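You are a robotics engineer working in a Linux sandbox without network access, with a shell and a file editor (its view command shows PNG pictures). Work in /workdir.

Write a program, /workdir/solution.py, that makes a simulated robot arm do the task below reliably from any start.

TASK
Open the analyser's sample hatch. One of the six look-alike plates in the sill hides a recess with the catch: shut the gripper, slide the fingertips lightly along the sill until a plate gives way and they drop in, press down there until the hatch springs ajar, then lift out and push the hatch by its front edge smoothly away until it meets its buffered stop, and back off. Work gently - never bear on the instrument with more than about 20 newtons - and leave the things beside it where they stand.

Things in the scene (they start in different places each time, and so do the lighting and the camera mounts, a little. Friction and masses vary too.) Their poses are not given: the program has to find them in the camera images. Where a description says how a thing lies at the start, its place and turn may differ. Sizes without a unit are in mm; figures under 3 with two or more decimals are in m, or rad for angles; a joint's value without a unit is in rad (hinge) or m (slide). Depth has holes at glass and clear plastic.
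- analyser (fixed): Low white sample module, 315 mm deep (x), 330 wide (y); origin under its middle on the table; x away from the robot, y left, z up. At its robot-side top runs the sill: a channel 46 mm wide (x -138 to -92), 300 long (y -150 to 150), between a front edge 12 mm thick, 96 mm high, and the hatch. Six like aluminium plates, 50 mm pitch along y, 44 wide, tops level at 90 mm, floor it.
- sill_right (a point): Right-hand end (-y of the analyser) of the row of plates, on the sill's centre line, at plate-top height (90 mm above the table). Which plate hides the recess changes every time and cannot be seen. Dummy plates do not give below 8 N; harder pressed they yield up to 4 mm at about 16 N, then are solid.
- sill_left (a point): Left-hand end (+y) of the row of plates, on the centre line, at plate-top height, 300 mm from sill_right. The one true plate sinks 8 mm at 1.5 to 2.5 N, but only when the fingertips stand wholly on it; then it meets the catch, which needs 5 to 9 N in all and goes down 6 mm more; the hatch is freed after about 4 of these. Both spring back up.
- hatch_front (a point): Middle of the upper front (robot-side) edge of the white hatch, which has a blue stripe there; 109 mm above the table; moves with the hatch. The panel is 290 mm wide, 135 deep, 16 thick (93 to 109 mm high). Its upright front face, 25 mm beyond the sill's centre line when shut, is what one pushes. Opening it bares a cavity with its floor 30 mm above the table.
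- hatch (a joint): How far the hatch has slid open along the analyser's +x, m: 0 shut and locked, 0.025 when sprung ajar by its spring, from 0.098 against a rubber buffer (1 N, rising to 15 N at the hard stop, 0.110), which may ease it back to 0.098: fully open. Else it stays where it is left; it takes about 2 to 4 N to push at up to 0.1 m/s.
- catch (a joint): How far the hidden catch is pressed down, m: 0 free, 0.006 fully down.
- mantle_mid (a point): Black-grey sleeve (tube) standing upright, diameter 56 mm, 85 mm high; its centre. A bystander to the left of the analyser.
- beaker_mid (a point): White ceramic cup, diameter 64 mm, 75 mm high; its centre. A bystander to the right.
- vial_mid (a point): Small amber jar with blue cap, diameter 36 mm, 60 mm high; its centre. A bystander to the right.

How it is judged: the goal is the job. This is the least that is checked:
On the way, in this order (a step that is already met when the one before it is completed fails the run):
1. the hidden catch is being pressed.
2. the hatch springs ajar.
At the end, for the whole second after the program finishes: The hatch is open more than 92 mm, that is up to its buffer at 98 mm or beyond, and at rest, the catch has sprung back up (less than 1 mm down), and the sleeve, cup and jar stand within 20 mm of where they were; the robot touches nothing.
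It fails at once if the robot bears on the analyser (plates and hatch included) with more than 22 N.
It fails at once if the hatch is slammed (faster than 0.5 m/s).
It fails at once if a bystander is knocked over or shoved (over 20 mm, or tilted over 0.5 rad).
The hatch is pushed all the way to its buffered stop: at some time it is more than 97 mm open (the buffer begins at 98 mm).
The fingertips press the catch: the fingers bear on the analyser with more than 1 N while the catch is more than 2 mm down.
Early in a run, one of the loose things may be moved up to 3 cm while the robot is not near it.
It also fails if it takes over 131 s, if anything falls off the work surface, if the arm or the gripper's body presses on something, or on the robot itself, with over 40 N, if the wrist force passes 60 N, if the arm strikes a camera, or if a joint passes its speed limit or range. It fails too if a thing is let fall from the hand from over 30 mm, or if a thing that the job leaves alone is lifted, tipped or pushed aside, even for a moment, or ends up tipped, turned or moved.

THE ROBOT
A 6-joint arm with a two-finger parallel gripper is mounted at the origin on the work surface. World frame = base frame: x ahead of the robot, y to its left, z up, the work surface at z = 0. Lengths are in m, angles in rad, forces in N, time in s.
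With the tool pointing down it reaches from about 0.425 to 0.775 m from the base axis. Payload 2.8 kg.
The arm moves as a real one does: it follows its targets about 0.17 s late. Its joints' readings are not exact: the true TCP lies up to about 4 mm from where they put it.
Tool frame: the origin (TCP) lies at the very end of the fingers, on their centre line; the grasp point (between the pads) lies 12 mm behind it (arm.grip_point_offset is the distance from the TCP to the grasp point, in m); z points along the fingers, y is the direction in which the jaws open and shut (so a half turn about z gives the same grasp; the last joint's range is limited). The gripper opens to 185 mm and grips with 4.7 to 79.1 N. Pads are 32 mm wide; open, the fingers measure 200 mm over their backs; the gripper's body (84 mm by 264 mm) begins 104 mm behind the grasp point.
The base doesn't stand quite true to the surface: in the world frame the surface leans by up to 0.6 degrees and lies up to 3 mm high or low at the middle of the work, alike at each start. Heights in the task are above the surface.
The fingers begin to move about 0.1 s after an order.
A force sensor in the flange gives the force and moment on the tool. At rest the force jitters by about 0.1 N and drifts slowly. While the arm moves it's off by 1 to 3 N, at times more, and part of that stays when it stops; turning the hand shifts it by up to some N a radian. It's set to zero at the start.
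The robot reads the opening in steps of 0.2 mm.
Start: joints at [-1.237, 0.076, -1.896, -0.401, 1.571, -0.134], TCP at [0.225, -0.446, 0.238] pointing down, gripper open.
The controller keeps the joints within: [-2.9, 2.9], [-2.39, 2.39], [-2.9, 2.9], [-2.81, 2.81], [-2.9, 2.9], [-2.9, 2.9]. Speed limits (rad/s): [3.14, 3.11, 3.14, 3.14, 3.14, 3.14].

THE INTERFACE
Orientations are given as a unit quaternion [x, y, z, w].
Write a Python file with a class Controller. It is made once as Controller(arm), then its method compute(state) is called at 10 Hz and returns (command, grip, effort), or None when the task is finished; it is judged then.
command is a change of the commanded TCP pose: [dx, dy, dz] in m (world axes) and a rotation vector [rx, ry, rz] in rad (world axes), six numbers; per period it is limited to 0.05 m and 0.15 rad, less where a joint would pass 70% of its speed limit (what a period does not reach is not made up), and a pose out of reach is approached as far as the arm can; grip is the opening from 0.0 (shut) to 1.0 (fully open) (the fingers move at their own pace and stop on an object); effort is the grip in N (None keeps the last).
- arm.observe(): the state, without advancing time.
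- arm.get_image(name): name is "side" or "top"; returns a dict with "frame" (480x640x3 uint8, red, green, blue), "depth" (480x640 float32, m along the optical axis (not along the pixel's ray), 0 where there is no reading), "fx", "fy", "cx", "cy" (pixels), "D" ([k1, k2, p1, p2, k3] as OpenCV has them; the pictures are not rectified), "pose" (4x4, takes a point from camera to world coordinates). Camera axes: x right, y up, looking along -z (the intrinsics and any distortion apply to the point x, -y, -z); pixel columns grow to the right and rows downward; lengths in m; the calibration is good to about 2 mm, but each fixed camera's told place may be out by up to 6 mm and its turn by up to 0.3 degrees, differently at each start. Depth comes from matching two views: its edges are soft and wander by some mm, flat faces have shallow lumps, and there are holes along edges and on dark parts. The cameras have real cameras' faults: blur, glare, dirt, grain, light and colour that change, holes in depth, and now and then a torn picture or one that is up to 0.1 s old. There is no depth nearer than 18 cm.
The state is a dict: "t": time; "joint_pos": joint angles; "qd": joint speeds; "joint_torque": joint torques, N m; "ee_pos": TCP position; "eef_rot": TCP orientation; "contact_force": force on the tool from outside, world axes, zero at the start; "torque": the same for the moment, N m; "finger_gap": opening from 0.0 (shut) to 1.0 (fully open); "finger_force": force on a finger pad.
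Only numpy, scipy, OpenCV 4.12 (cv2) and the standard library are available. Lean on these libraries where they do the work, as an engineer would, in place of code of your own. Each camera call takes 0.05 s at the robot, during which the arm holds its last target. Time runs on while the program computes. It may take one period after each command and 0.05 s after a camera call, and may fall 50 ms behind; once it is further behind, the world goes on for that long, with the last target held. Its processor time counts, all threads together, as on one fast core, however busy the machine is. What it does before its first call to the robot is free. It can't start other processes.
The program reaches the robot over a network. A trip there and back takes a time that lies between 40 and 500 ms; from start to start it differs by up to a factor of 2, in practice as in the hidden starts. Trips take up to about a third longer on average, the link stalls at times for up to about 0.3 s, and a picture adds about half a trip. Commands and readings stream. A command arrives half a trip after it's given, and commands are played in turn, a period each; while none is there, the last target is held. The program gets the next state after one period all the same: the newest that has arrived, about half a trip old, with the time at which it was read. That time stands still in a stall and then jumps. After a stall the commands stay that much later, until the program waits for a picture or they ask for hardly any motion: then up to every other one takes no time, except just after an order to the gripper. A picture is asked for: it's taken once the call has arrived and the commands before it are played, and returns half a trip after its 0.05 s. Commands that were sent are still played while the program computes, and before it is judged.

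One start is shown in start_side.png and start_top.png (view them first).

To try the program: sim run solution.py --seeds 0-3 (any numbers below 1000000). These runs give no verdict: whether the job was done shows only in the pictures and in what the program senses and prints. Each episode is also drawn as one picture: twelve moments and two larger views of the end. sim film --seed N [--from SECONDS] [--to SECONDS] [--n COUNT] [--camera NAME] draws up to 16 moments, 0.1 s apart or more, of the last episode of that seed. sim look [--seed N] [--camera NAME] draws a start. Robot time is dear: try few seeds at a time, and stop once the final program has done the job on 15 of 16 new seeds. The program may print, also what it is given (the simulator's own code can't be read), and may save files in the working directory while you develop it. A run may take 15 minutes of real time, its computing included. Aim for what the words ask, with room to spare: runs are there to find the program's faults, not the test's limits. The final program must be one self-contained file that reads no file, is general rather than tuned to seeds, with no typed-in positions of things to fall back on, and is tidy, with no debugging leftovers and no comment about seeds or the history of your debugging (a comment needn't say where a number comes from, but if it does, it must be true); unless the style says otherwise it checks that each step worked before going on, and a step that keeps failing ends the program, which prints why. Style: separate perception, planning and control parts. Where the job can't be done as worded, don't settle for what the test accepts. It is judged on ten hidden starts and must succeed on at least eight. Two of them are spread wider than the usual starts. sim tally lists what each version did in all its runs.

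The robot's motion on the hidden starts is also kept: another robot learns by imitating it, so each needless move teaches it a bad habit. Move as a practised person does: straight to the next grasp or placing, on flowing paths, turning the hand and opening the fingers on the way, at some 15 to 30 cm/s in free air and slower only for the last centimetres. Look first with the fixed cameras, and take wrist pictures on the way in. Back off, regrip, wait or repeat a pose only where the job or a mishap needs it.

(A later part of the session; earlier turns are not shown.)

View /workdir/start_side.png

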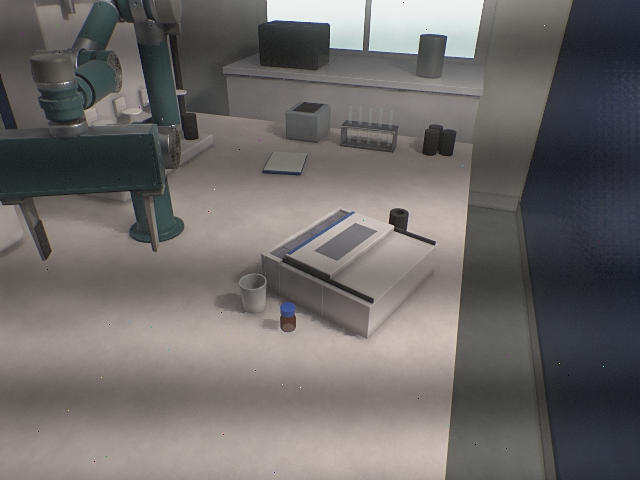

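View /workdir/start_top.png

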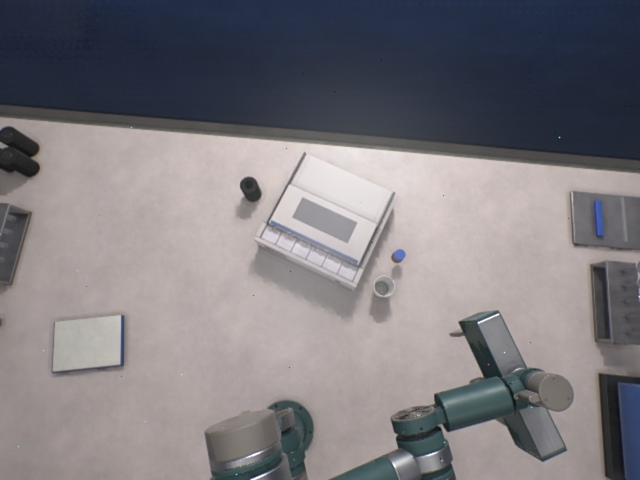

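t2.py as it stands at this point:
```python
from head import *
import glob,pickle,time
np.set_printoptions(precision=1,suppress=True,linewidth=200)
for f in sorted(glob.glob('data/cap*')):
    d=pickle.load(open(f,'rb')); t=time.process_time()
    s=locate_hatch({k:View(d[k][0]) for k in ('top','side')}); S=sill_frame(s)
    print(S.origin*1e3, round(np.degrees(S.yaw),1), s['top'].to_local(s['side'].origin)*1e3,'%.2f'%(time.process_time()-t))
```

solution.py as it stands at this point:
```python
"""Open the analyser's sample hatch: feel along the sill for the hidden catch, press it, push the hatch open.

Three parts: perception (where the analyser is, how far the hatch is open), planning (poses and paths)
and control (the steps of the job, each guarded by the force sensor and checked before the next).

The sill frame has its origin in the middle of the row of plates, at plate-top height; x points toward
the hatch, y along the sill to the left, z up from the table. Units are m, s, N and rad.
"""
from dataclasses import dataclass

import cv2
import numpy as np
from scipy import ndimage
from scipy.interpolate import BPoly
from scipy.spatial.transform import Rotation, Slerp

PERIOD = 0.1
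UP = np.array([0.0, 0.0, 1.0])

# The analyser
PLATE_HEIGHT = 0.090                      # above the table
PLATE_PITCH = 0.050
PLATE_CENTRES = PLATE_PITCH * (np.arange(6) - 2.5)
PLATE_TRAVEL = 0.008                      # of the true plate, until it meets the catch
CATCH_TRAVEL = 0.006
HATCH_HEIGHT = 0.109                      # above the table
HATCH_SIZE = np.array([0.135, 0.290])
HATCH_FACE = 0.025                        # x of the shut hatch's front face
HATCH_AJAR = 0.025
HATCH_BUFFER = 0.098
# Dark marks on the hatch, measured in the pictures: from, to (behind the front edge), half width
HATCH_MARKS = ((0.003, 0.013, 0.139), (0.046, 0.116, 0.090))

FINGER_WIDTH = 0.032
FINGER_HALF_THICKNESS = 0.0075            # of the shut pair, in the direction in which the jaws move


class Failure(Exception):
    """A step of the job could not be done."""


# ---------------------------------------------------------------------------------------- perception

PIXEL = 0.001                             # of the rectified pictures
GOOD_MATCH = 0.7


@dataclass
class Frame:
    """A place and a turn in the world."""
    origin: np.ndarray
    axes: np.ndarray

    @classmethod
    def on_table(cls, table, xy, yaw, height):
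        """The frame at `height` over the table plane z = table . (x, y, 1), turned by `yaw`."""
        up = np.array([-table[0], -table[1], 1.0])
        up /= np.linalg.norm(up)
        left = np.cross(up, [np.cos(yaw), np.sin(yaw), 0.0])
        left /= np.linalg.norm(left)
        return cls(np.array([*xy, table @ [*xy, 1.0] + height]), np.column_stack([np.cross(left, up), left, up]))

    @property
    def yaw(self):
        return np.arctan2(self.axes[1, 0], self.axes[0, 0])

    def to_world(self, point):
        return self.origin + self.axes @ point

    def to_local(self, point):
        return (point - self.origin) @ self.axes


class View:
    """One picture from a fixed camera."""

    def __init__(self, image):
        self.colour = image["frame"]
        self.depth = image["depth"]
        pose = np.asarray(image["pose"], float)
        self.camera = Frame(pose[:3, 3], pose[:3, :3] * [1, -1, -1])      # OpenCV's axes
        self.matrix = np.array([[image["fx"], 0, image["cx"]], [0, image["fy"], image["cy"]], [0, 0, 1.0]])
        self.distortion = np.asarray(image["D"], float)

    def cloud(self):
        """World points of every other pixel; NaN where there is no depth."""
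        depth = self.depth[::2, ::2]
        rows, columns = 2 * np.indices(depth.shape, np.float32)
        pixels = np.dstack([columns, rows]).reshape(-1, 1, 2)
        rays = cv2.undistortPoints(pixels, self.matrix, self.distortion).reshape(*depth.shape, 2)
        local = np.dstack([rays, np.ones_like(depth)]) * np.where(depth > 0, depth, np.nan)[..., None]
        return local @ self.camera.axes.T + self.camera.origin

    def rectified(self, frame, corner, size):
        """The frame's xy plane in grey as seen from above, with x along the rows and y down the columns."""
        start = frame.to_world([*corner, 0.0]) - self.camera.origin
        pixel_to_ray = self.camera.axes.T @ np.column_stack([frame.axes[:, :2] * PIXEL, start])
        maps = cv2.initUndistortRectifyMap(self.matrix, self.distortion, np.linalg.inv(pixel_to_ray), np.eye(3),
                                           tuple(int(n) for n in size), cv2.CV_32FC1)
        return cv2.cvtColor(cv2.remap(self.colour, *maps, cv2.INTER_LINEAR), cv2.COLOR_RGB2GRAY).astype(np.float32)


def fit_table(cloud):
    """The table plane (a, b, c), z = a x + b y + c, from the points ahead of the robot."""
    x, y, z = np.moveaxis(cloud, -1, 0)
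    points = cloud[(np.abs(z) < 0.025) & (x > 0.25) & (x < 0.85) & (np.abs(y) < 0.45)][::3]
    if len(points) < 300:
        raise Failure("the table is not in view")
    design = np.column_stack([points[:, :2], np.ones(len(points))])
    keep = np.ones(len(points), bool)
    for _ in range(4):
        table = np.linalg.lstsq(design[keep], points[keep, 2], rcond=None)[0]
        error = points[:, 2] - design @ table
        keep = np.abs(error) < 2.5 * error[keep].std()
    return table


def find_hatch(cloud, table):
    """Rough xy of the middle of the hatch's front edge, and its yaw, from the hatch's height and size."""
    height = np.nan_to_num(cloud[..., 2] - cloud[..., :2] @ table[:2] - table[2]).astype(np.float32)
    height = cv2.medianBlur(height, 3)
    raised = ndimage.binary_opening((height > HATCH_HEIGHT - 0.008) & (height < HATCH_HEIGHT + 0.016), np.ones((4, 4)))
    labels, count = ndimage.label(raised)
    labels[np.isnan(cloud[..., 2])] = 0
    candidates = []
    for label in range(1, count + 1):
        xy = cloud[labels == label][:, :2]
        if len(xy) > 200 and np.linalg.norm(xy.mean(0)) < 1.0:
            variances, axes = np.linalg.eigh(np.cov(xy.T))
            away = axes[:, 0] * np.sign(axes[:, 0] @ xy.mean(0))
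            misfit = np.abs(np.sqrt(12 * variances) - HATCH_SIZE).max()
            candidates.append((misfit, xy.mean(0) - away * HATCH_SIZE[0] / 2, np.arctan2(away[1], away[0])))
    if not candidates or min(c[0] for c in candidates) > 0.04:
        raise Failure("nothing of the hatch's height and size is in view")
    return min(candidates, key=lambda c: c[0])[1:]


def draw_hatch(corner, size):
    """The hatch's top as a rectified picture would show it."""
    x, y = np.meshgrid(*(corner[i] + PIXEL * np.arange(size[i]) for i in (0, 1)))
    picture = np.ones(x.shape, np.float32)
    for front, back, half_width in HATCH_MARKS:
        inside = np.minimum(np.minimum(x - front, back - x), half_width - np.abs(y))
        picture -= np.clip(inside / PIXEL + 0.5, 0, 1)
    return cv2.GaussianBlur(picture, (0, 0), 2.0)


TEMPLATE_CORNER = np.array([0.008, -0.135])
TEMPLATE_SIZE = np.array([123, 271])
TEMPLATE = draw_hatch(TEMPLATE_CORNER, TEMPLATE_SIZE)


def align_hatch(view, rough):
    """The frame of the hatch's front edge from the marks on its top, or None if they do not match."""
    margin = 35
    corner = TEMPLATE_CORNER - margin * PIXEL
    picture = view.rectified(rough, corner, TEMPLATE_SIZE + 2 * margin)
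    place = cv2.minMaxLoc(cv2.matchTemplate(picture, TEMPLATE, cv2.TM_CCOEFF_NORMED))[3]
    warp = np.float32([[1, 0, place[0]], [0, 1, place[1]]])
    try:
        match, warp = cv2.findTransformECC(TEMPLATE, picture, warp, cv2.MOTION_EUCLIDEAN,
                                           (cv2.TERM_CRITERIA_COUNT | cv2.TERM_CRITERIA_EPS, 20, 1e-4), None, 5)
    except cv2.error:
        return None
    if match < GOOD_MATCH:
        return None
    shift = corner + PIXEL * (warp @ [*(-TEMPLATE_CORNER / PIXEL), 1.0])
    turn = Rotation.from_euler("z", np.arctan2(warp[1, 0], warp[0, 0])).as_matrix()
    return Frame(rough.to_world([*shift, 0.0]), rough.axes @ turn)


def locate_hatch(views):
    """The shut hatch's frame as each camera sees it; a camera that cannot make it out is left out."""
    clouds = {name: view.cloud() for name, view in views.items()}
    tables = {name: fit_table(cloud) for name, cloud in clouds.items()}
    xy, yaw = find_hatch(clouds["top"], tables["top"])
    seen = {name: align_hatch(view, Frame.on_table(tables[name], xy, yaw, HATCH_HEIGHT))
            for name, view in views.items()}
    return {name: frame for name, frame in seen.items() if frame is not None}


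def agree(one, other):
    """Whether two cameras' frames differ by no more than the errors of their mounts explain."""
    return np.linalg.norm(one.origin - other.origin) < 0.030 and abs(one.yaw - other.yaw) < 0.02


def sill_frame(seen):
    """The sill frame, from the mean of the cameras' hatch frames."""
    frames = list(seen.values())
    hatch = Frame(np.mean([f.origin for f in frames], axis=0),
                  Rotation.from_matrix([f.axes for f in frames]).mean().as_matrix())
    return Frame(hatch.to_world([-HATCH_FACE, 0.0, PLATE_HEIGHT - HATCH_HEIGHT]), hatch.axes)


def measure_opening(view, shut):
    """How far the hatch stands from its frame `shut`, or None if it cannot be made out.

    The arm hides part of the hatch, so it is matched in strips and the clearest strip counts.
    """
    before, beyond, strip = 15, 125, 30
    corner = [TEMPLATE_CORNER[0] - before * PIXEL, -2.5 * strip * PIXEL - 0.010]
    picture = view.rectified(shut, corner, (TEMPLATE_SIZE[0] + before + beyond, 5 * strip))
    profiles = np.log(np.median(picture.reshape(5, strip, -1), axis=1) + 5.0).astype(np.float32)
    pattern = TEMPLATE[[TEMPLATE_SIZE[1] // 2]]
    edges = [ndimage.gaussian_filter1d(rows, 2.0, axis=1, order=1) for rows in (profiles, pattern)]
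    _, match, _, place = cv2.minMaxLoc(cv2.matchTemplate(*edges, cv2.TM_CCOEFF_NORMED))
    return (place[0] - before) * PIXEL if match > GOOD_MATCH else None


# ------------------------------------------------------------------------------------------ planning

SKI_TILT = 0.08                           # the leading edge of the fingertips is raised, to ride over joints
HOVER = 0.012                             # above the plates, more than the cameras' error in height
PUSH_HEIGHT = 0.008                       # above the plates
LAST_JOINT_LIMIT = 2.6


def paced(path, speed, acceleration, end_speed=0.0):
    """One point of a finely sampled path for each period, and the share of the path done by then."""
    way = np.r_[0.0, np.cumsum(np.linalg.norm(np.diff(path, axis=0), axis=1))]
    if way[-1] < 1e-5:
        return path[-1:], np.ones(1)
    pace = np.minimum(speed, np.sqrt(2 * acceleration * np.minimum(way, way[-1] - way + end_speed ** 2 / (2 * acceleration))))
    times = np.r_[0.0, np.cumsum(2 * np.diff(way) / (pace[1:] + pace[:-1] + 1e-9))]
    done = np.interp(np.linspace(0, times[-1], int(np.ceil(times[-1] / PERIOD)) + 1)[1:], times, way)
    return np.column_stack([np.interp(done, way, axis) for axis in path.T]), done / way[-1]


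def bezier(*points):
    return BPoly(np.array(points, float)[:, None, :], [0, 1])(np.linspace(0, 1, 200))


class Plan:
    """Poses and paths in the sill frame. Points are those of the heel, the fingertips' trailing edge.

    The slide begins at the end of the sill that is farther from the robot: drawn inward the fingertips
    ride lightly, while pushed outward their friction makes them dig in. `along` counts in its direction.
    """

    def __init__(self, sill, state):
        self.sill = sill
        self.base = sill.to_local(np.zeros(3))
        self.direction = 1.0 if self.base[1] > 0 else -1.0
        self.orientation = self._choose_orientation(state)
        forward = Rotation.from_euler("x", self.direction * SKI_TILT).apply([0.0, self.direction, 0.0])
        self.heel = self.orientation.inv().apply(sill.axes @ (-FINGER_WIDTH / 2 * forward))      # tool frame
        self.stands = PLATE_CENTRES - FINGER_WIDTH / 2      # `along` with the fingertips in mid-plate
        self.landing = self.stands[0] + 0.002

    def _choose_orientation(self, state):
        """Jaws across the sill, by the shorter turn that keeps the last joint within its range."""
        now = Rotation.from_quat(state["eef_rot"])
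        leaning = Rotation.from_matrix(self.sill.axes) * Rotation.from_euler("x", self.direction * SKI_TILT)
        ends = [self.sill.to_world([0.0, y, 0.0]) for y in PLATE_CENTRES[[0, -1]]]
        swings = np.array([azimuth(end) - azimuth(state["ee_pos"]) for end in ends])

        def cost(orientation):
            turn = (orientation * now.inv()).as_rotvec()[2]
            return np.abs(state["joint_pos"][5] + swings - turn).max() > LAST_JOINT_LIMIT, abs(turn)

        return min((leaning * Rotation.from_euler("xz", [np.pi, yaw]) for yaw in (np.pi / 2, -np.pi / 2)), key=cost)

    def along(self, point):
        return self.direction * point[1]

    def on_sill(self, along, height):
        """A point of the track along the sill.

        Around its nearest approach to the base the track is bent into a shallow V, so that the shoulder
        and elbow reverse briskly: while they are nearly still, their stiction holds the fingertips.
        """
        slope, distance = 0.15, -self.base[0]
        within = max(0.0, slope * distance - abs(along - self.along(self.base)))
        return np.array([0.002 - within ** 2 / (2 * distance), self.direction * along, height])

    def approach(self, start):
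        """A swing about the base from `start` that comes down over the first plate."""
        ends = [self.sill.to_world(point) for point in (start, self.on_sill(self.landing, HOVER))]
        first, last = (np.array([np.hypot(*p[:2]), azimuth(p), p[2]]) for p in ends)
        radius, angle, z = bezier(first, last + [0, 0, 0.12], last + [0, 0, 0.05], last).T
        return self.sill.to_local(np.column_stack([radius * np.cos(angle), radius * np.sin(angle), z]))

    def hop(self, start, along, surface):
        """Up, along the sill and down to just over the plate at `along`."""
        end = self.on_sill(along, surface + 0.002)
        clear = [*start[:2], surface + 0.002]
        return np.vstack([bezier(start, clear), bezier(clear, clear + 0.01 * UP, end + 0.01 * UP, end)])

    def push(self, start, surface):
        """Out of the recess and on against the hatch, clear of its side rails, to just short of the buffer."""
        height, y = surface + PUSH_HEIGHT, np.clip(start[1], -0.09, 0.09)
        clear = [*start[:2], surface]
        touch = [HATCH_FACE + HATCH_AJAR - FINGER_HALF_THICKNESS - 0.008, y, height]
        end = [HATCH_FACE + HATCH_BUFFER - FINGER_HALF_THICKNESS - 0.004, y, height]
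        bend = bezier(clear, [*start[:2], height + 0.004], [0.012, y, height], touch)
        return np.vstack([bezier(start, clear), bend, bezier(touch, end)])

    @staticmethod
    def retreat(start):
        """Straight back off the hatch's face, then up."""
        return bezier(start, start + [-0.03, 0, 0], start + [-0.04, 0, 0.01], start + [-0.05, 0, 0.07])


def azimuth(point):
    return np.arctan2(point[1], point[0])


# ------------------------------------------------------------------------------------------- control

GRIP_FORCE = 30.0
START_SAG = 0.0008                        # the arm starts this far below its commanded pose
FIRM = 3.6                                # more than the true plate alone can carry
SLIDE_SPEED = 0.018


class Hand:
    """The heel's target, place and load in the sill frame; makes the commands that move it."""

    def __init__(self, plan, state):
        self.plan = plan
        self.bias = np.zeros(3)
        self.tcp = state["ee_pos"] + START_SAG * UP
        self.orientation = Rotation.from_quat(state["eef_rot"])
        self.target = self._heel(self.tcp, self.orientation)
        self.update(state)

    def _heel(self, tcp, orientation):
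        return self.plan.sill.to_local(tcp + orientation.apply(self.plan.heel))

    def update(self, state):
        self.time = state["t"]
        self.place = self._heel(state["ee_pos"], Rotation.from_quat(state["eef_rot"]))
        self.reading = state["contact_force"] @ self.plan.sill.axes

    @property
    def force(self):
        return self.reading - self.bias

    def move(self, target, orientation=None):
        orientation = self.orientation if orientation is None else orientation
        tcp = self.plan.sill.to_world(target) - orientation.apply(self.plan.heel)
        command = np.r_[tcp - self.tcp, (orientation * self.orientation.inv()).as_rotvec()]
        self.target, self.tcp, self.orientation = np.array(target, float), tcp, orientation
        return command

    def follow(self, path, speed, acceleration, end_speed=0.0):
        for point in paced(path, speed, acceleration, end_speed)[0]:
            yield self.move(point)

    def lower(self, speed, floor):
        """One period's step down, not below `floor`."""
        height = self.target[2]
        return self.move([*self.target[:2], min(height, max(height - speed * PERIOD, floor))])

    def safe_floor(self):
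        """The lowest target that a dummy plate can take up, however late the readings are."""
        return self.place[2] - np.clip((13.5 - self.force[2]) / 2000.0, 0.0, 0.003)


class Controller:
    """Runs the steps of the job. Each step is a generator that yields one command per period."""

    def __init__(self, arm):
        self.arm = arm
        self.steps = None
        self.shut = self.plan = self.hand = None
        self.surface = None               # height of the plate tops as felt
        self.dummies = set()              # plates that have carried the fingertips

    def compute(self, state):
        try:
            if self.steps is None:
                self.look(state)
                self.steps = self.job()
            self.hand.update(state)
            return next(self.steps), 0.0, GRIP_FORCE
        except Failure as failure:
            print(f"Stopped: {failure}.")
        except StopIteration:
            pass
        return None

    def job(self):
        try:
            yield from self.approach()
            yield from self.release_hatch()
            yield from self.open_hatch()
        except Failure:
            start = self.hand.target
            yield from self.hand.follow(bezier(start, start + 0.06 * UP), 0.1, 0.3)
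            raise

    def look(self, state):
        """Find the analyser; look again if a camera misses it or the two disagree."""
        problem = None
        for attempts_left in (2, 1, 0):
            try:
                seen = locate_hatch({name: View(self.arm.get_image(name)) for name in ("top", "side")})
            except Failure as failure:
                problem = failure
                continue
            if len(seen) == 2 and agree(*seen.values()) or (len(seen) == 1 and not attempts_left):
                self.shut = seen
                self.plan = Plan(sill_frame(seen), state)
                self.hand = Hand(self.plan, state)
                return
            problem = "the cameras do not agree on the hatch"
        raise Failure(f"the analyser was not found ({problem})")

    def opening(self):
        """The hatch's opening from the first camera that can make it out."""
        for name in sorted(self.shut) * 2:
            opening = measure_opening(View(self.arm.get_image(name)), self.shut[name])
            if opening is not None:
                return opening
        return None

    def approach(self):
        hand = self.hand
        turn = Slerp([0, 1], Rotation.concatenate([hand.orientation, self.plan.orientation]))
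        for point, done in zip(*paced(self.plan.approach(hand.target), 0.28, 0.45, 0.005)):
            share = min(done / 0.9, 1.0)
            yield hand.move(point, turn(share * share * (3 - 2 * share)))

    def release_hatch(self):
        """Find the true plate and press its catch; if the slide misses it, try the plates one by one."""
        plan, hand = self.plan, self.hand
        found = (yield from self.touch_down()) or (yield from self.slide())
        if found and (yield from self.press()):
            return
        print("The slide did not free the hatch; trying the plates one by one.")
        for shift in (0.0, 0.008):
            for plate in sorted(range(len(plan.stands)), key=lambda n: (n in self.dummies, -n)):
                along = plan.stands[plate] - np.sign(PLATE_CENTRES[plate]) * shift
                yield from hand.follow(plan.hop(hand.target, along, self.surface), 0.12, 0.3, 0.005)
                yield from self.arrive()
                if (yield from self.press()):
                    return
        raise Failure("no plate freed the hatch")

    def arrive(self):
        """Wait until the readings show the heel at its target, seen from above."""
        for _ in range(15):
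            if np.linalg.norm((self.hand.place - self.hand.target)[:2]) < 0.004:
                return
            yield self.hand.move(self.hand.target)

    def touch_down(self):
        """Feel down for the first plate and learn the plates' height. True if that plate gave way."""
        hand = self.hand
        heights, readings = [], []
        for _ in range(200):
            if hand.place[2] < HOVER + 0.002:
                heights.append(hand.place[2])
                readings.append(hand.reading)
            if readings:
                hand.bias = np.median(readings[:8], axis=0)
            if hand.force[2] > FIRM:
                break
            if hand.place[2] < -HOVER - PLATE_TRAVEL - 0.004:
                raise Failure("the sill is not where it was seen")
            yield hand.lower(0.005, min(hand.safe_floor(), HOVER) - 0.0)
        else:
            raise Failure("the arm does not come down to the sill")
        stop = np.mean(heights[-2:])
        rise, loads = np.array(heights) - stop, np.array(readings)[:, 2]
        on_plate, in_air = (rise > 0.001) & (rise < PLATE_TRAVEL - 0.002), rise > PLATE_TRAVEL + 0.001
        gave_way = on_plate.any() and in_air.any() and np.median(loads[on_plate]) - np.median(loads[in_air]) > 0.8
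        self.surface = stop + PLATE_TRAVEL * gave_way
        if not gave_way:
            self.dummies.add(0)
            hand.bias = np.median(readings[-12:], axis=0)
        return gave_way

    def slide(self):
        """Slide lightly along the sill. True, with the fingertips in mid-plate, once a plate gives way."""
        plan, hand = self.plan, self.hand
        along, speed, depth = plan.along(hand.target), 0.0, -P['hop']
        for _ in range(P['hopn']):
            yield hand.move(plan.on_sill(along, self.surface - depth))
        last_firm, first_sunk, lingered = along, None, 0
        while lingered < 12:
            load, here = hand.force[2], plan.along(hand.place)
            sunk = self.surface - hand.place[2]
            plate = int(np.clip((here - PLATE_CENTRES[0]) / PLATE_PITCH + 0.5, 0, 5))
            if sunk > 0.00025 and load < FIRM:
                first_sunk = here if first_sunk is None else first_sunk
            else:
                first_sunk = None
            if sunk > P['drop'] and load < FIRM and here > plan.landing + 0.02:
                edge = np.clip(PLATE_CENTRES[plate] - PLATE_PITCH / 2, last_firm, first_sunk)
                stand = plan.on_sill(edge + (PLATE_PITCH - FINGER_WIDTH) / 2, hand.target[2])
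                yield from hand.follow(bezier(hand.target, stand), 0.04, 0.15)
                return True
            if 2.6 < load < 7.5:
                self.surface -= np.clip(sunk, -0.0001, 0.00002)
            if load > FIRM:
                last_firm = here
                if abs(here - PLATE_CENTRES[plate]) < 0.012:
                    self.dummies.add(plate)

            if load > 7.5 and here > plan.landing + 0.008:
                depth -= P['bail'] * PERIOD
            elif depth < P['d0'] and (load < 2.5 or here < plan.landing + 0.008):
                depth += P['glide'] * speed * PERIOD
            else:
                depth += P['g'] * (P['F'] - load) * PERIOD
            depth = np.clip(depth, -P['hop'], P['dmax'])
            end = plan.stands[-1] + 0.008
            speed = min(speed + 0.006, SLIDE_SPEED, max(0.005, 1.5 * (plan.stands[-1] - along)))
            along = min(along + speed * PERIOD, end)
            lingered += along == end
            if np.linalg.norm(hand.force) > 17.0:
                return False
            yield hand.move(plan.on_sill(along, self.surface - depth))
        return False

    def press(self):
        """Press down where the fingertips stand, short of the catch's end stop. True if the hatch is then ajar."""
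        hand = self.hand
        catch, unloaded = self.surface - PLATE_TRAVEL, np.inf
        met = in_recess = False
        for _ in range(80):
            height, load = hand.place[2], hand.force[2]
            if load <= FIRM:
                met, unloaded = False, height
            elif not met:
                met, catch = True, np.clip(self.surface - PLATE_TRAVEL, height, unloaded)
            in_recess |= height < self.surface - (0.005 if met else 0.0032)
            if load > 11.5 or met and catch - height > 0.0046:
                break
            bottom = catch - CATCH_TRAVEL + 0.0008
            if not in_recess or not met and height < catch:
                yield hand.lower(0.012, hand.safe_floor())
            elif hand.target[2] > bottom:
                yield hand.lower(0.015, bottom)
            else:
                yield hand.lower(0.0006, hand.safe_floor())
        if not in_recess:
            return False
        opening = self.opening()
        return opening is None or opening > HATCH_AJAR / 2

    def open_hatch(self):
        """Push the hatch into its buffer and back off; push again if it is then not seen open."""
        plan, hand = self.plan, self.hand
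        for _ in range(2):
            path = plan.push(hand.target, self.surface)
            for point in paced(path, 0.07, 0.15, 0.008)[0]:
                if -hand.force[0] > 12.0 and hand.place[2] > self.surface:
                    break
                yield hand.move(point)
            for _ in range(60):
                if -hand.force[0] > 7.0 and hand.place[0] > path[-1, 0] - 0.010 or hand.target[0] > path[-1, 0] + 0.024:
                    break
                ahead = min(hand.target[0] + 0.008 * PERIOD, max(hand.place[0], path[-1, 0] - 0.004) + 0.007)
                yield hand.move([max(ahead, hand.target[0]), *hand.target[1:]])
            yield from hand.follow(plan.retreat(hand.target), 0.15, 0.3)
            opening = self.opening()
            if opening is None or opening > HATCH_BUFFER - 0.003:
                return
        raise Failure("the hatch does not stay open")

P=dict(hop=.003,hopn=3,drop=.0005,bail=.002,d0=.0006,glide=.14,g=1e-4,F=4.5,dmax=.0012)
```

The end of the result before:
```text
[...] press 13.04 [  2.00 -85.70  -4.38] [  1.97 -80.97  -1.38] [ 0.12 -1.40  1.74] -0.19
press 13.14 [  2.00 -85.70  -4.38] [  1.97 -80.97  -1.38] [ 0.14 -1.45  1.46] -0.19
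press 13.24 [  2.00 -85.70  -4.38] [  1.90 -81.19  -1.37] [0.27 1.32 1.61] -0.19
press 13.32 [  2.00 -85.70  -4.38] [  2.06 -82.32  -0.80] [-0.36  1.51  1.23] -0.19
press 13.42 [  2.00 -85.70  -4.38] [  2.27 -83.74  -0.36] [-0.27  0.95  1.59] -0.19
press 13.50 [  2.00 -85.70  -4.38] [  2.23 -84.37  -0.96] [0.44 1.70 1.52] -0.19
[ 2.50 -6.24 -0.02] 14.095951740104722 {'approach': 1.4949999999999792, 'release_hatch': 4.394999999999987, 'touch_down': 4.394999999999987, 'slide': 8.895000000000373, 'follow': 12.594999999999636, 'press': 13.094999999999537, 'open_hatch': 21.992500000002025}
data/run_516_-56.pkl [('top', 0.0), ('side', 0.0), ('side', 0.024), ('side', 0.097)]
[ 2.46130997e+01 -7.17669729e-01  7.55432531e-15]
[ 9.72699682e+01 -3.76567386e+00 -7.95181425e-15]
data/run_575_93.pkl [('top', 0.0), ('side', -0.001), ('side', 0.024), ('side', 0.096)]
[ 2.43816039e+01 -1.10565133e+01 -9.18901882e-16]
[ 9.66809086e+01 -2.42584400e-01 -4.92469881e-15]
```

```bash
cd /workdir; python3 - <<'E'
s=open('head.py').read()
i=s.index('def find_hatch'); j=s.index('def draw_hatch')
s=s[:i]+'''def find_hatch(cloud, table):
    """Rough xy of the middle of the hatch's front edge and its yaw, from its height and size; or None."""
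    height = np.nan_to_num(cloud[..., 2] - cloud[..., :2] @ table[:2] - table[2]).astype(np.float32)
    height = cv2.medianBlur(height, 3)
    raised = (height > HATCH_HEIGHT - 0.008) & (height < HATCH_HEIGHT + 0.016)
    labels, count = ndimage.label(ndimage.binary_opening(raised, np.ones((4, 4))))
    labels[np.isnan(cloud[..., 2])] = 0
    best, least_misfit = None, 0.05
    for label in range(1, count + 1):
        xy = cloud[labels == label][:, :2]
        if len(xy) < 200 or np.linalg.norm(xy.mean(0)) > 1.0:
            continue
        variances, axes = np.linalg.eigh(np.cov(xy.T))
        misfit = np.abs(np.sqrt(12 * variances) - HATCH_SIZE).max()
        if misfit < least_misfit:
            away = axes[:, 0] * np.sign(axes[:, 0] @ xy.mean(0))
            best, least_misfit = (xy.mean(0) - away * HATCH_SIZE[0] / 2, np.arctan2(away[1], away[0])), misfit
    return best


'''+s[j:]
i=s.index('def locate_hatch')
s=s[:i]+'''def locate_hatch(views):
    """The shut hatch's frame as each camera sees it; a camera that cannot make it out is left out."""
    clouds = {name: view.cloud() for name, view in views.items()}
    tables = {name: table for name in views if (table := fit_table(clouds[name])) is not None}
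    guesses = [guess for name in tables if (guess := find_hatch(clouds[name], tables[name])) is not None]
    seen = {}
    for name, table in tables.items():
        for xy, yaw in guesses:
            frame = align_hatch(views[name], Frame.on_table(table, xy, yaw, HATCH_HEIGHT))
            if frame is not None:
                seen[name] = frame
                break
    return seen


def agree(one, other):
    """Whether two cameras' frames differ by no more than the errors of their mounts explain."""
    return np.linalg.norm(one.origin - other.origin) < 0.030 and abs(one.yaw - other.yaw) < 0.02


def sill_frame(views, seen):
    """The sill frame from the cameras' hatch frames, each trusted half as much along its line of sight."""
    weights, weighted = np.zeros((3, 3)), np.zeros(3)
    for name, frame in seen.items():
        sight = frame.origin - views[name].camera.origin
        weight = np.eye(3) - 0.5 * np.outer(sight, sight) / (sight @ sight)
        weights += weight
        weighted += weight @ frame.origin
    axes = Rotation.from_matrix([frame.axes for frame in seen.values()]).mean().as_matrix()
    hatch = Frame(np.linalg.solve(weights, weighted), axes)
    return Frame(hatch.to_world([-HATCH_FACE, 0.0, PLATE_HEIGHT - HATCH_HEIGHT]), axes)


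def measure_opening(view, shut):
    """How far the hatch stands from its frame `shut`, or None if it cannot be made out.

    The arm hides part of the hatch, so it is matched in strips and the clearest strip counts.
    """
    before, beyond, strips, width = 15, 125, 5, 30      # pixels
    corner = [TEMPLATE_CORNER[0] - before * PIXEL, -strips * width / 2 * PIXEL - 0.010]
    picture = view.rectified(shut, corner, (TEMPLATE_SIZE[0] + before + beyond, strips * width))
    profiles = np.log(np.median(picture.reshape(strips, width, -1), axis=1) + 5.0).astype(np.float32)
    pattern = TEMPLATE[[TEMPLATE_SIZE[1] // 2]]
    edges = [ndimage.gaussian_filter1d(rows, 2.0, axis=1, order=1) for rows in (profiles, pattern)]
    _, match, _, place = cv2.minMaxLoc(cv2.matchTemplate(*edges, cv2.TM_CCOEFF_NORMED))
    return (place[0] - before) * PIXEL if match > GOOD_MATCH else None
'''
s=s.replace('''from the points ahead of the robot."""''','''from the points ahead of the robot; or None."""''').replace('raise Failure("the table is not in view")','return None')
open('head.py','w').write(s)
E
cat > tail.py <<'E'


# ------------------------------------------------------------------------------------------ planning

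SKI_TILT = 0.08                           # the fingertips' leading edge is raised, to ride over the joints
HOVER = 0.012                             # above the plates: more than the cameras' error in height
PUSH_HEIGHT = 0.008                       # above the plates
LAST_JOINT_LIMIT = 2.6


def azimuth(point):
    return np.arctan2(point[1], point[0])


def bezier(*points):
    return BPoly(np.array(points, float)[:, None, :], [0, 1])(np.linspace(0, 1, 200))


def paced(path, speed, acceleration, end_speed=0.0):
    """One point of a finely sampled path for each period, and the share of the path done by then."""
    way = np.r_[0.0, np.cumsum(np.linalg.norm(np.diff(path, axis=0), axis=1))]
    if way[-1] < 1e-5:
        return path[-1:], np.ones(1)
    gathering, braking = 2 * acceleration * way, 2 * acceleration * (way[-1] - way) + end_speed ** 2
    pace = np.minimum(speed, np.sqrt(np.minimum(gathering, braking)))
    times = np.r_[0.0, np.cumsum(2 * np.diff(way) / (pace[1:] + pace[:-1] + 1e-9))]
    done = np.interp(np.linspace(0, times[-1], int(np.ceil(times[-1] / PERIOD)) + 1)[1:], times, way)
    return np.column_stack([np.interp(done, way, axis) for axis in path.T]), done / way[-1]


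class Plan:
    """Poses and paths in the sill frame. Points are those of the heel, the fingertips' trailing edge.

    The slide begins at the end of the sill that is farther from the robot: drawn inward the fingertips
    ride lightly, while pushed outward their friction makes them dig in. `along` is y counted in the
    direction of the slide, and the plates are numbered in the order in which it meets them.
    """

    def __init__(self, sill, state):
        self.sill = sill
        self.base = sill.to_local(np.zeros(3))
        self.direction = 1.0 if self.base[1] > 0 else -1.0
        leaning = Rotation.from_matrix(sill.axes) * Rotation.from_euler("x", self.direction * SKI_TILT)
        self.orientation = self._choose_orientation(leaning, state)
        self.heel = (self.orientation.inv() * leaning).apply([0.0, -self.direction * FINGER_WIDTH / 2, 0.0])
        self.stands = PLATE_CENTRES - FINGER_WIDTH / 2      # `along` with the fingertips in mid-plate
        self.landing = self.stands[0] + 0.003               # a little away from the sill's end wall

    def _choose_orientation(self, leaning, state):
        """Jaws across the sill, by the shorter turn that keeps the last joint within its range."""
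        now = Rotation.from_quat(state["eef_rot"])
        ends = [self.sill.to_world([0.0, y, 0.0]) for y in PLATE_CENTRES[[0, -1]]]
        swings = np.array([azimuth(end) - azimuth(state["ee_pos"]) for end in ends])

        def cost(orientation):
            turn = (orientation * now.inv()).as_rotvec()[2]
            return np.abs(state["joint_pos"][5] + swings - turn).max() > LAST_JOINT_LIMIT, abs(turn)

        return min((leaning * Rotation.from_euler("xz", [np.pi, yaw]) for yaw in (np.pi / 2, -np.pi / 2)), key=cost)

    def along(self, point):
        return self.direction * point[1]

    def on_sill(self, along, height):
        """A point of the track along the sill.

        Around its nearest approach to the base the track is bent into a shallow V, so that the shoulder
        and elbow reverse briskly: while they are nearly still, their stiction holds the fingertips.
        """
        slope, distance = P['V'], -self.base[0]
        within = max(0.0, slope * distance - abs(along - self.along(self.base)))
        return np.array([0.002 - within ** 2 / (2 * distance), self.direction * along, height])

    def approach(self, start):
        """A swing about the base from `start` that comes down over the first plate."""
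        ends = [self.sill.to_world(point) for point in (start, self.on_sill(self.landing, HOVER))]
        first, last = (np.array([np.hypot(*end[:2]), azimuth(end), end[2]]) for end in ends)
        radius, angle, z = bezier(first, last + 0.12 * UP, last + 0.05 * UP, last).T
        return self.sill.to_local(np.column_stack([radius * np.cos(angle), radius * np.sin(angle), z]))

    def into_recess(self, start, carried, sunk):
        """To where the fingertips stand wholly on the plate whose edge the heel passed between two places."""
        seen = PLATE_PITCH * np.floor((sunk + 0.012) / PLATE_PITCH)
        margin = min(0.004, (sunk - carried) / 2)
        edge = np.clip(seen, carried + margin, sunk - margin)
        return bezier(start, self.on_sill(np.clip(self.along(start), edge + 0.008, edge + 0.011), start[2]))

    def hop(self, start, along, surface):
        """Up, along the sill and down to just over the plates at `along`."""
        clear, end = np.array([*start[:2], surface + 0.004]), self.on_sill(along, surface + 0.004)
        return np.vstack([bezier(start, clear), bezier(clear, clear + 0.008 * UP, end + 0.008 * UP, end)])

    def push(self, start, surface, opening):
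        """On to the hatch's face, well clear of its side rails, and on to just short of the buffer."""
        offset = self.direction * FINGER_WIDTH / 2
        y, height = np.clip(start[1] + offset, -0.08, 0.08) - offset, surface + PUSH_HEIGHT
        shut = HATCH_FACE - FINGER_HALF_THICKNESS
        before, end = [shut + opening - 0.010, y, height], [shut + HATCH_BUFFER - 0.004, y, height]
        run_up = [before[0] - 0.02, y, height]
        if start[2] < surface:
            clear = [*start[:2], surface + 0.002]
            way_in = [bezier(start, clear), bezier(clear, [*start[:2], height + 0.004], run_up, before)]
        else:
            way_in = [bezier(start, [*run_up[:2], start[2]], run_up, before)]
        return np.vstack([*way_in, bezier(before, end)])

    @staticmethod
    def retreat(start):
        """Back off the hatch's face and up; and speeds that let the buffer relax without flinging the hatch."""
        path = bezier(start, start + [-0.03, 0, 0], start + [-0.04, 0, 0.01], start + [-0.05, 0, 0.07])
        return path, np.interp(np.linalg.norm(path - start, axis=1), [0.008, 0.04], [0.025, 0.16])


# ------------------------------------------------------------------------------------------- control

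GRIP_FORCE = 30.0
START_SAG = 0.0008                        # the arm starts this far below its commanded pose
CREEP_SPEED = 0.005
SLIDE_SPEED = 0.018
CARRIED = 2.6                             # more than the true plate bears at the top of its travel
FIRM = 3.6                                # more than it bears anywhere short of the catch
HARD = 11.5                               # more than the catch needs


class Hand:
    """The heel's target, place and load in the sill frame; makes the commands that move it."""

    def __init__(self, plan, state):
        self.plan = plan
        self.bias = np.zeros(3)
        self.tcp = state["ee_pos"] + START_SAG * UP
        self.orientation = Rotation.from_quat(state["eef_rot"])
        self.target = self._heel(self.tcp, self.orientation)
        self.update(state)

    def _heel(self, tcp, orientation):
        return self.plan.sill.to_local(tcp + orientation.apply(self.plan.heel))

    def update(self, state):
        self.place = self._heel(state["ee_pos"], Rotation.from_quat(state["eef_rot"]))
        self.reading = state["contact_force"] @ self.plan.sill.axes
        self.is_shut = state["finger_gap"] < 0.02

    @property
    def force(self):
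        return self.reading - self.bias

    def move(self, target, orientation=None):
        orientation = self.orientation if orientation is None else orientation
        tcp = self.plan.sill.to_world(target) - orientation.apply(self.plan.heel)
        command = np.r_[tcp - self.tcp, (orientation * self.orientation.inv()).as_rotvec()]
        self.target, self.tcp, self.orientation = np.array(target, float), tcp, orientation
        return command

    def follow(self, path, speed, acceleration):
        for point in paced(path, speed, acceleration)[0]:
            yield self.move(point)

    def catch_up(self):
        """Hold until the readings show the heel at its target."""
        for _ in range(20):
            if np.linalg.norm(self.place - self.target) < 0.002:
                return
            yield self.move(self.target)

    def lower(self, speed, floor):
        """One period's step down, not below `floor`."""
        height = self.target[2]
        return self.move([*self.target[:2], min(height, max(height - speed * PERIOD, floor))])

    def safe_floor(self):
        """The lowest target that a dummy plate's spring (2 N/mm) takes up gently, however late the readings are."""
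        return self.place[2] - np.clip((HARD + 2.0 - self.force[2]) / 2000.0, 0.0, 0.003)


class Controller:
    """Runs the steps of the job. Each step is a generator that yields one command per period."""

    def __init__(self, arm):
        self.arm = arm
        self.steps = self.plan = self.hand = None
        self.shut = {}                    # the shut hatch's frame as each camera sees it
        self.surface = None               # height of the plate tops as felt
        self.dummies = set()              # plates that have carried the fingertips

    def compute(self, state):
        try:
            if self.steps is None:
                self.look(state)
                self.steps = self.job()
            self.hand.update(state)
            return next(self.steps), 0.0, GRIP_FORCE
        except Failure as failure:
            print(f"Stopped: {failure}.")
        except StopIteration:
            pass
        return None

    def job(self):
        try:
            yield from self.approach()
            yield from self.release_hatch()
            yield from self.open_hatch()
        except Failure:
            start = self.hand.target
            yield from self.hand.follow(bezier(start, start + 0.06 * UP), 0.15, 0.3)
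            raise

    def look(self, state):
        """Find the analyser; look again if a camera misses it or the two disagree."""
        for looks_left in (2, 1, 0):
            views = {name: View(self.arm.get_image(name)) for name in ("top", "side")}
            self.shut = locate_hatch(views)
            if (len(self.shut) == 2 and agree(*self.shut.values())) or (len(self.shut) == 1 and not looks_left):
                self.plan = Plan(sill_frame(views, self.shut), state)
                self.hand = Hand(self.plan, state)
                return
        raise Failure("the cameras disagree on the analyser's place" if self.shut else "the analyser is not in view")

    def opening(self):
        """The hatch's opening, or None if no camera can make it out. The side camera sees under the hand."""
        for name in ("side", "top", "side"):
            if name in self.shut:
                opening = measure_opening(View(self.arm.get_image(name)), self.shut[name])
                if opening is not None:
                    return opening
        return None

    def approach(self):
        """Swing over to the first plate, turning and shutting the hand on the way."""
        hand = self.hand
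        turn = Slerp([0, 1], Rotation.concatenate([hand.orientation, self.plan.orientation]))
        for point, done in zip(*paced(self.plan.approach(hand.target), 0.28, 0.45, CREEP_SPEED)):
            share = min(done / 0.9, 1.0)
            yield hand.move(point, turn(share * share * (3 - 2 * share)))
        if not hand.is_shut:
            yield from hand.catch_up()
        if not hand.is_shut:
            raise Failure("the gripper does not shut")

    def release_hatch(self):
        """Find the true plate and press its catch; if the slide does not get there, try the plates one by one."""
        plan, hand = self.plan, self.hand
        if (yield from self.touch_down()):
            if (yield from self.press()):
                return
        elif (yield from self.slide()) and (yield from self.press(dropped_in=True)):
            return
        print("The hatch is not free yet; trying the plates one by one.")
        for shifts in ([-0.003, 0, 0, 0, 0, 0], [0.008, 0.008, 0.008, -0.008, -0.008, -0.008]):
            untried = dict(enumerate(plan.stands + shifts))
            while untried:
                here = plan.along(hand.target)
                plate = min(untried, key=lambda n: (n in self.dummies, abs(untried[n] - here)))
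                yield from hand.follow(plan.hop(hand.target, untried.pop(plate), self.surface), 0.15, 0.3)
                yield from hand.catch_up()
                if (yield from self.press()):
                    return
        raise Failure("no plate frees the hatch")

    def touch_down(self):
        """Feel down to the first plate, zero the force and learn the plates' height. True if that plate gave way."""
        hand = self.hand
        heights, readings = [], []
        for _ in range(200):
            if hand.place[2] > HOVER + 0.002:
                hand.bias = hand.reading
            elif hand.force[2] > FIRM and readings:
                break
            elif hand.place[2] < -HOVER - PLATE_TRAVEL - 0.004:
                raise Failure("the sill is not where it was seen")
            else:
                heights.append(hand.place[2])
                readings.append(hand.reading)
                hand.bias = np.median(readings[:8], axis=0)
            yield hand.lower(CREEP_SPEED, min(hand.safe_floor(), HOVER - 0.003))
        else:
            raise Failure("the arm does not come down to the sill")

        stop = (heights[-1] + hand.place[2]) / 2
        rise, loads = np.array(heights) - stop, np.array(readings)[:, 2]
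        # The true plate gives way as far as the catch, or a little if the toe overhangs the next plate.
        for travel in (PLATE_TRAVEL, 0.002):
            on_plate, in_air = loads[(rise > 0.0002) & (rise < 0.8 * travel)], loads[rise > travel + 0.001][-12:]
            if len(on_plate) > 1 and len(in_air) > 1 and np.median(on_plate) - np.median(in_air) > 0.85:
                self.surface = stop + travel
                return True
        self.surface = stop
        hand.bias = np.median(readings[-12:], axis=0)
        self.dummies.add(0)
        return False

    def slide(self):
        """Slide lightly along the sill. True, with the fingertips wholly on it, once a plate gives way."""
        plan, hand = self.plan, self.hand
        along, speed, depth = plan.landing, 0.0, -P['hop']
        for _ in range(P['hopn']):
            yield hand.move(plan.on_sill(along, self.surface - depth))
        carried_at, sunk_at, lingered = plan.landing, None, 0
        while lingered < 12:
            load, here = hand.force[2], plan.along(hand.place)
            sunk = self.surface - hand.place[2]
            under_way = here > plan.landing + 0.008
            if np.linalg.norm(hand.force) > 16.0 and under_way:
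                return False
            if load > CARRIED and (sunk < 0.00025 or load > FIRM):
                carried_at, sunk_at = here, None
                self.dummies.update(np.flatnonzero(np.abs(here - PLATE_CENTRES) < 0.012))
            elif sunk > 0.00025 and under_way:
                sunk_at = here if sunk_at is None else sunk_at
                if sunk > P['drop']:
                    yield from hand.follow(plan.into_recess(hand.target, carried_at, sunk_at), 0.04, 0.2)
                    return True
            if CARRIED < load < 7.5:
                self.surface -= np.clip(sunk, -0.0001, 0.00002)

            if load > 7.5 and under_way:
                depth -= P['bail'] * PERIOD
            elif depth < P['d0'] and (load < CARRIED or not under_way):
                depth += P['glide'] * speed * PERIOD
            else:
                depth += P['g'] * (P['F'] - load) * PERIOD
            depth = np.clip(depth, -P['up'] if under_way else -P['hop'], P['dmax'])
            end = plan.stands[-1] + 0.006
            speed = min(speed + 0.006, SLIDE_SPEED, max(CREEP_SPEED, 1.5 * (plan.stands[-1] - along)))
            along = min(along + speed * PERIOD, end)
            lingered += along == end
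            yield hand.move(plan.on_sill(along, self.surface - depth))
        return False

    def press(self, dropped_in=False):
        """Press down where the fingertips stand, short of the catch's end stop. True if the hatch is then ajar.

        The target stays within a dummy plate's give until the fingertips are surely in the recess.
        """
        hand = self.hand
        catch, unloaded = self.surface - PLATE_TRAVEL, np.inf
        met = in_recess = pressed = False
        for _ in range(100):
            height, load = hand.place[2], hand.force[2]
            if load <= FIRM:
                met, unloaded = False, height
                in_recess |= dropped_in and height < self.surface - 0.0032
            elif not met:
                met, catch = True, np.clip(self.surface - PLATE_TRAVEL, height, unloaded)
            pressed = met and catch - height > 0.0046
            if pressed or load > HARD:
                break
            bottom = catch - CATCH_TRAVEL + 0.0008 if met or height > catch else -np.inf
            if hand.target[2] <= bottom:
                yield hand.lower(0.0006, hand.safe_floor())
            elif in_recess and np.isfinite(bottom):
                yield hand.lower(0.015, bottom)
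            else:
                yield hand.lower(0.012, max(bottom, hand.safe_floor()))
        if hand.place[2] > self.surface - PLATE_TRAVEL and not pressed:
            return False
        opening = self.opening()
        return pressed if opening is None else opening > HATCH_AJAR / 2

    def open_hatch(self):
        """Push the hatch into its buffer and back off; push again if it is then seen short of it."""
        opening = HATCH_AJAR
        for _ in range(2):
            felt_buffer = yield from self.push(opening)
            yield from self.hand.follow(*self.plan.retreat(self.hand.target), 0.3)
            opening = self.opening()
            if opening is None:
                if felt_buffer:
                    return
                raise Failure("the hatch's buffer was neither felt nor seen")
            if opening > HATCH_BUFFER - 0.004:
                return
        raise Failure(f"the hatch stays only {1000 * opening:.0f} mm open")

    def push(self, opening):
        """Push briskly to near the buffer, then slowly until it is felt. True if it was."""
        hand = self.hand
        path = self.plan.push(hand.target, self.surface, opening)
        near = path[-1, 0]
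        brisk, drags = list(paced(path, 0.07, 0.15, 0.008)[0]), []
        for _ in range(len(brisk) + 60):
            reached, drag = hand.place[0], -hand.force[0]
            if near - 0.045 < reached < near - 0.012:
                drags.append(drag)
            if reached > near - 0.012 and drag > (np.median(drags) if drags else 3.0) + 3.5:
                return True
            if drag > HARD and hand.place[2] > self.surface:
                return False
            if brisk:
                yield hand.move(brisk.pop(0))
            else:
                limit = min(max(reached, near - 0.004) + 0.007, near + 0.026)
                step = np.clip(limit - hand.target[0], 0.0, 0.008 * PERIOD)
                yield hand.move(hand.target + [step, 0, 0])
        return False

P=dict(V=.15,hop=.003,up=.003,hopn=3,drop=.0005,bail=.002,d0=.0006,glide=.14,g=1e-4,F=4.5,dmax=.0012)
E
cat head.py tail.py > solution.py; time python3 off.py 0-100 ''
cat > t2.py <<'E'
from solution import *
import glob,pickle,time
np.set_printoptions(precision=1,suppress=True,linewidth=200)
for f in sorted(glob.glob('data/cap*')):
    d=pickle.load(open(f,'rb')); t=time.process_time(); V={k:View(d[k][0]) for k in ('top','side')}
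    s=locate_hatch(V); S=sill_frame(V,s); t=time.process_time()-t
    c=V['side'].cloud(); g=find_hatch(c,fit_table(c))
    o=[]
    for dy in (-10,-6,6,10):
        for k in V:
            a=align_hatch(V[k],Frame(s[k].to_world([.01,-.01,0]),s[k].axes@Rotation.from_euler('z',dy,degrees=True).as_matrix()))
            o.append('-' if a is None else '%.1f'%(1e3*np.linalg.norm(a.origin-s[k].origin)))
    print(S.origin*1e3,'%.2f'%t,'side rough',g and ((g[0]-s['side'].origin[:2])*1e3,round(np.degrees(g[1]-S.yaw),1)),*o,[measure_opening(V[k],s[k]) for k in V])
E
python3 t2.py
```

```text
29 True peak 15.1 t 42.9 k 5 Nmax 10.5 lost 0.23 heavy 0.16 maxh 107 y0 10 [-0.6 -0.2 -0.8] The hatch is not free yet; trying the plates one by one.
64 True peak 14.3 t 37.5 k 1 Nmax 4.0 lost 0.00 heavy 0.00 maxh 107 y0 228 [ 2.4 -5.1  4.2] The hatch is not free yet; trying the plates one by one.
91 True peak 15.9 t 34.5 k 5 Nmax 10.3 lost 0.06 heavy 0.08 maxh 106 y0 41 [-1.9 -2.3 -0.7] The hatch is not free yet; trying the plates one by one.
94 True peak 17.0 t 38.6 k 5 Nmax 11.2 lost 0.09 heavy 0.14 maxh 107 y0 37 [ 0.7 -1.  -0.4] The hatch is not free yet; trying the plates one by one.
97 True peak 14.8 t 43.0 k 5 Nmax 9.3 lost 0.20 heavy 0.07 maxh 107 y0 25 [-3.7 -4.8 -3.1] The hatch is not free yet; trying the plates one by one.
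 ok 100 / 100 fallback 5 {'peak': 14.551, 't': 28.819, 'Nmax': 4.69, 'lost': 0.14, 'heavy': 0.006}
[501.8 -41.9  84. ] 0.23 side rough (array([ 10.7, -30.1]), np.float64(0.5)) 0.0 0.0 0.0 0.0 0.0 0.0 0.0 0.0 [-0.001, -0.001]
[516.7 -56.9  89.2] 0.23 side rough (array([ -0.8, -29.2]), np.float64(1.1)) 0.0 0.0 0.0 0.0 0.0 0.0 0.0 0.0 [0.0, 0.0]
[569.9 -18.2  93.7] 0.19 side rough (array([  5.1, -21.8]), np.float64(-0.6)) 0.0 0.0 0.0 0.0 0.0 0.0 0.0 0.0 [-0.001, -0.001]
[588.8  48.4  89.6] 0.15 side rough (array([  4.7, -31.9]), np.float64(1.2)) 0.0 0.0 0.0 0.0 0.0 0.0 0.0 0.0 [-0.001, -0.001]
[564.7 101.1  89. ] 0.17 side rough (array([ -3.9, -23. ]), np.float64(1.2)) 0.0 0.0 0.0 0.0 0.0 0.0 0.0 0.0 [0.0, 0.0]
[555.3  73.7  94.5] 0.20 side rough (array([ -1.4, -37.7]), np.float64(2.6)) 0.0 0.0 0.0 0.0 0.0 0.0 0.0 0.0 [-0.001, -0.001]
[490.9  22.5  90.7] 0.18 side rough (array([  5. , -29.7]), np.float64(0.2)) 0.0 0.0 0.0 0.0 0.0 0.0 0.0 0.0 [-0.001, 0.0]
[574.7  96.   87.3] 0.23 side rough (array([  1.1, -26.1]), np.float64(0.1)) 0.0 0.0 0.0 0.0 0.0 0.0 0.0 0.0 [0.0, -0.001]
[546.   48.6  92.6] 0.19 side rough (array([ -0.3, -26.8]), np.float64(1.3)) 0.0 0.0 0.0 0.0 0.0 0.0 0.0 0.0 [-0.001, 0.0]
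[577.7  57.3  91.9] 0.12 side rough (array([ -3.1, -35.5]), np.float64(4.4)) 0.0 0.0 0.0 0.0 0.0 0.0 0.0 0.0 [0.0, 0.0]
[535.6 159.1  87.9] 0.13 side rough (array([  7.4, -33.4]), np.float64(0.2)) 0.0 0.0 0.0 0.0 0.0 0.0 0.0 0.0 [-0.001, 0.0]
[529.9 194.6  88.9] 0.12 side rough (array([  1.3, -32.4]), np.float64(0.9)) 0.0 0.0 0.0 0.0 0.0 0.0 0.0 0.0 [-0.001, -0.001]
[445.4 -64.6  87.7] 0.12 side rough (array([ -1.5, -23.9]), np.float64(-1.0)) 0.0 0.0 0.0 0.0 0.0 0.0 0.0 0.0 [-0.001, -0.001]
[505.1 115.7  92.8] 0.13 side rough (array([  4. , -24.3]), np.float64(0.7)) 0.0 0.0 0.0 0.0 0.0 0.0 0.0 0.0 [-0.001, -0.001]
[505.9 -45.7  91.9] 0.12 side rough (array([  1. , -26.9]), np.float64(0.9)) 0.0 0.0 0.0 0.0 0.0 0.0 0.0 0.0 [0.0, 0.0]
[ 476.2 -129.4   89.9] 0.11 side rough (array([  2.1, -28.2]), np.float64(0.6)) 0.0 0.0 0.0 0.0 0.0 0.0 0.0 0.0 [-0.001, -0.001]

real	0m43.905s
user	2m30.338s
sys	0m0.958s
```

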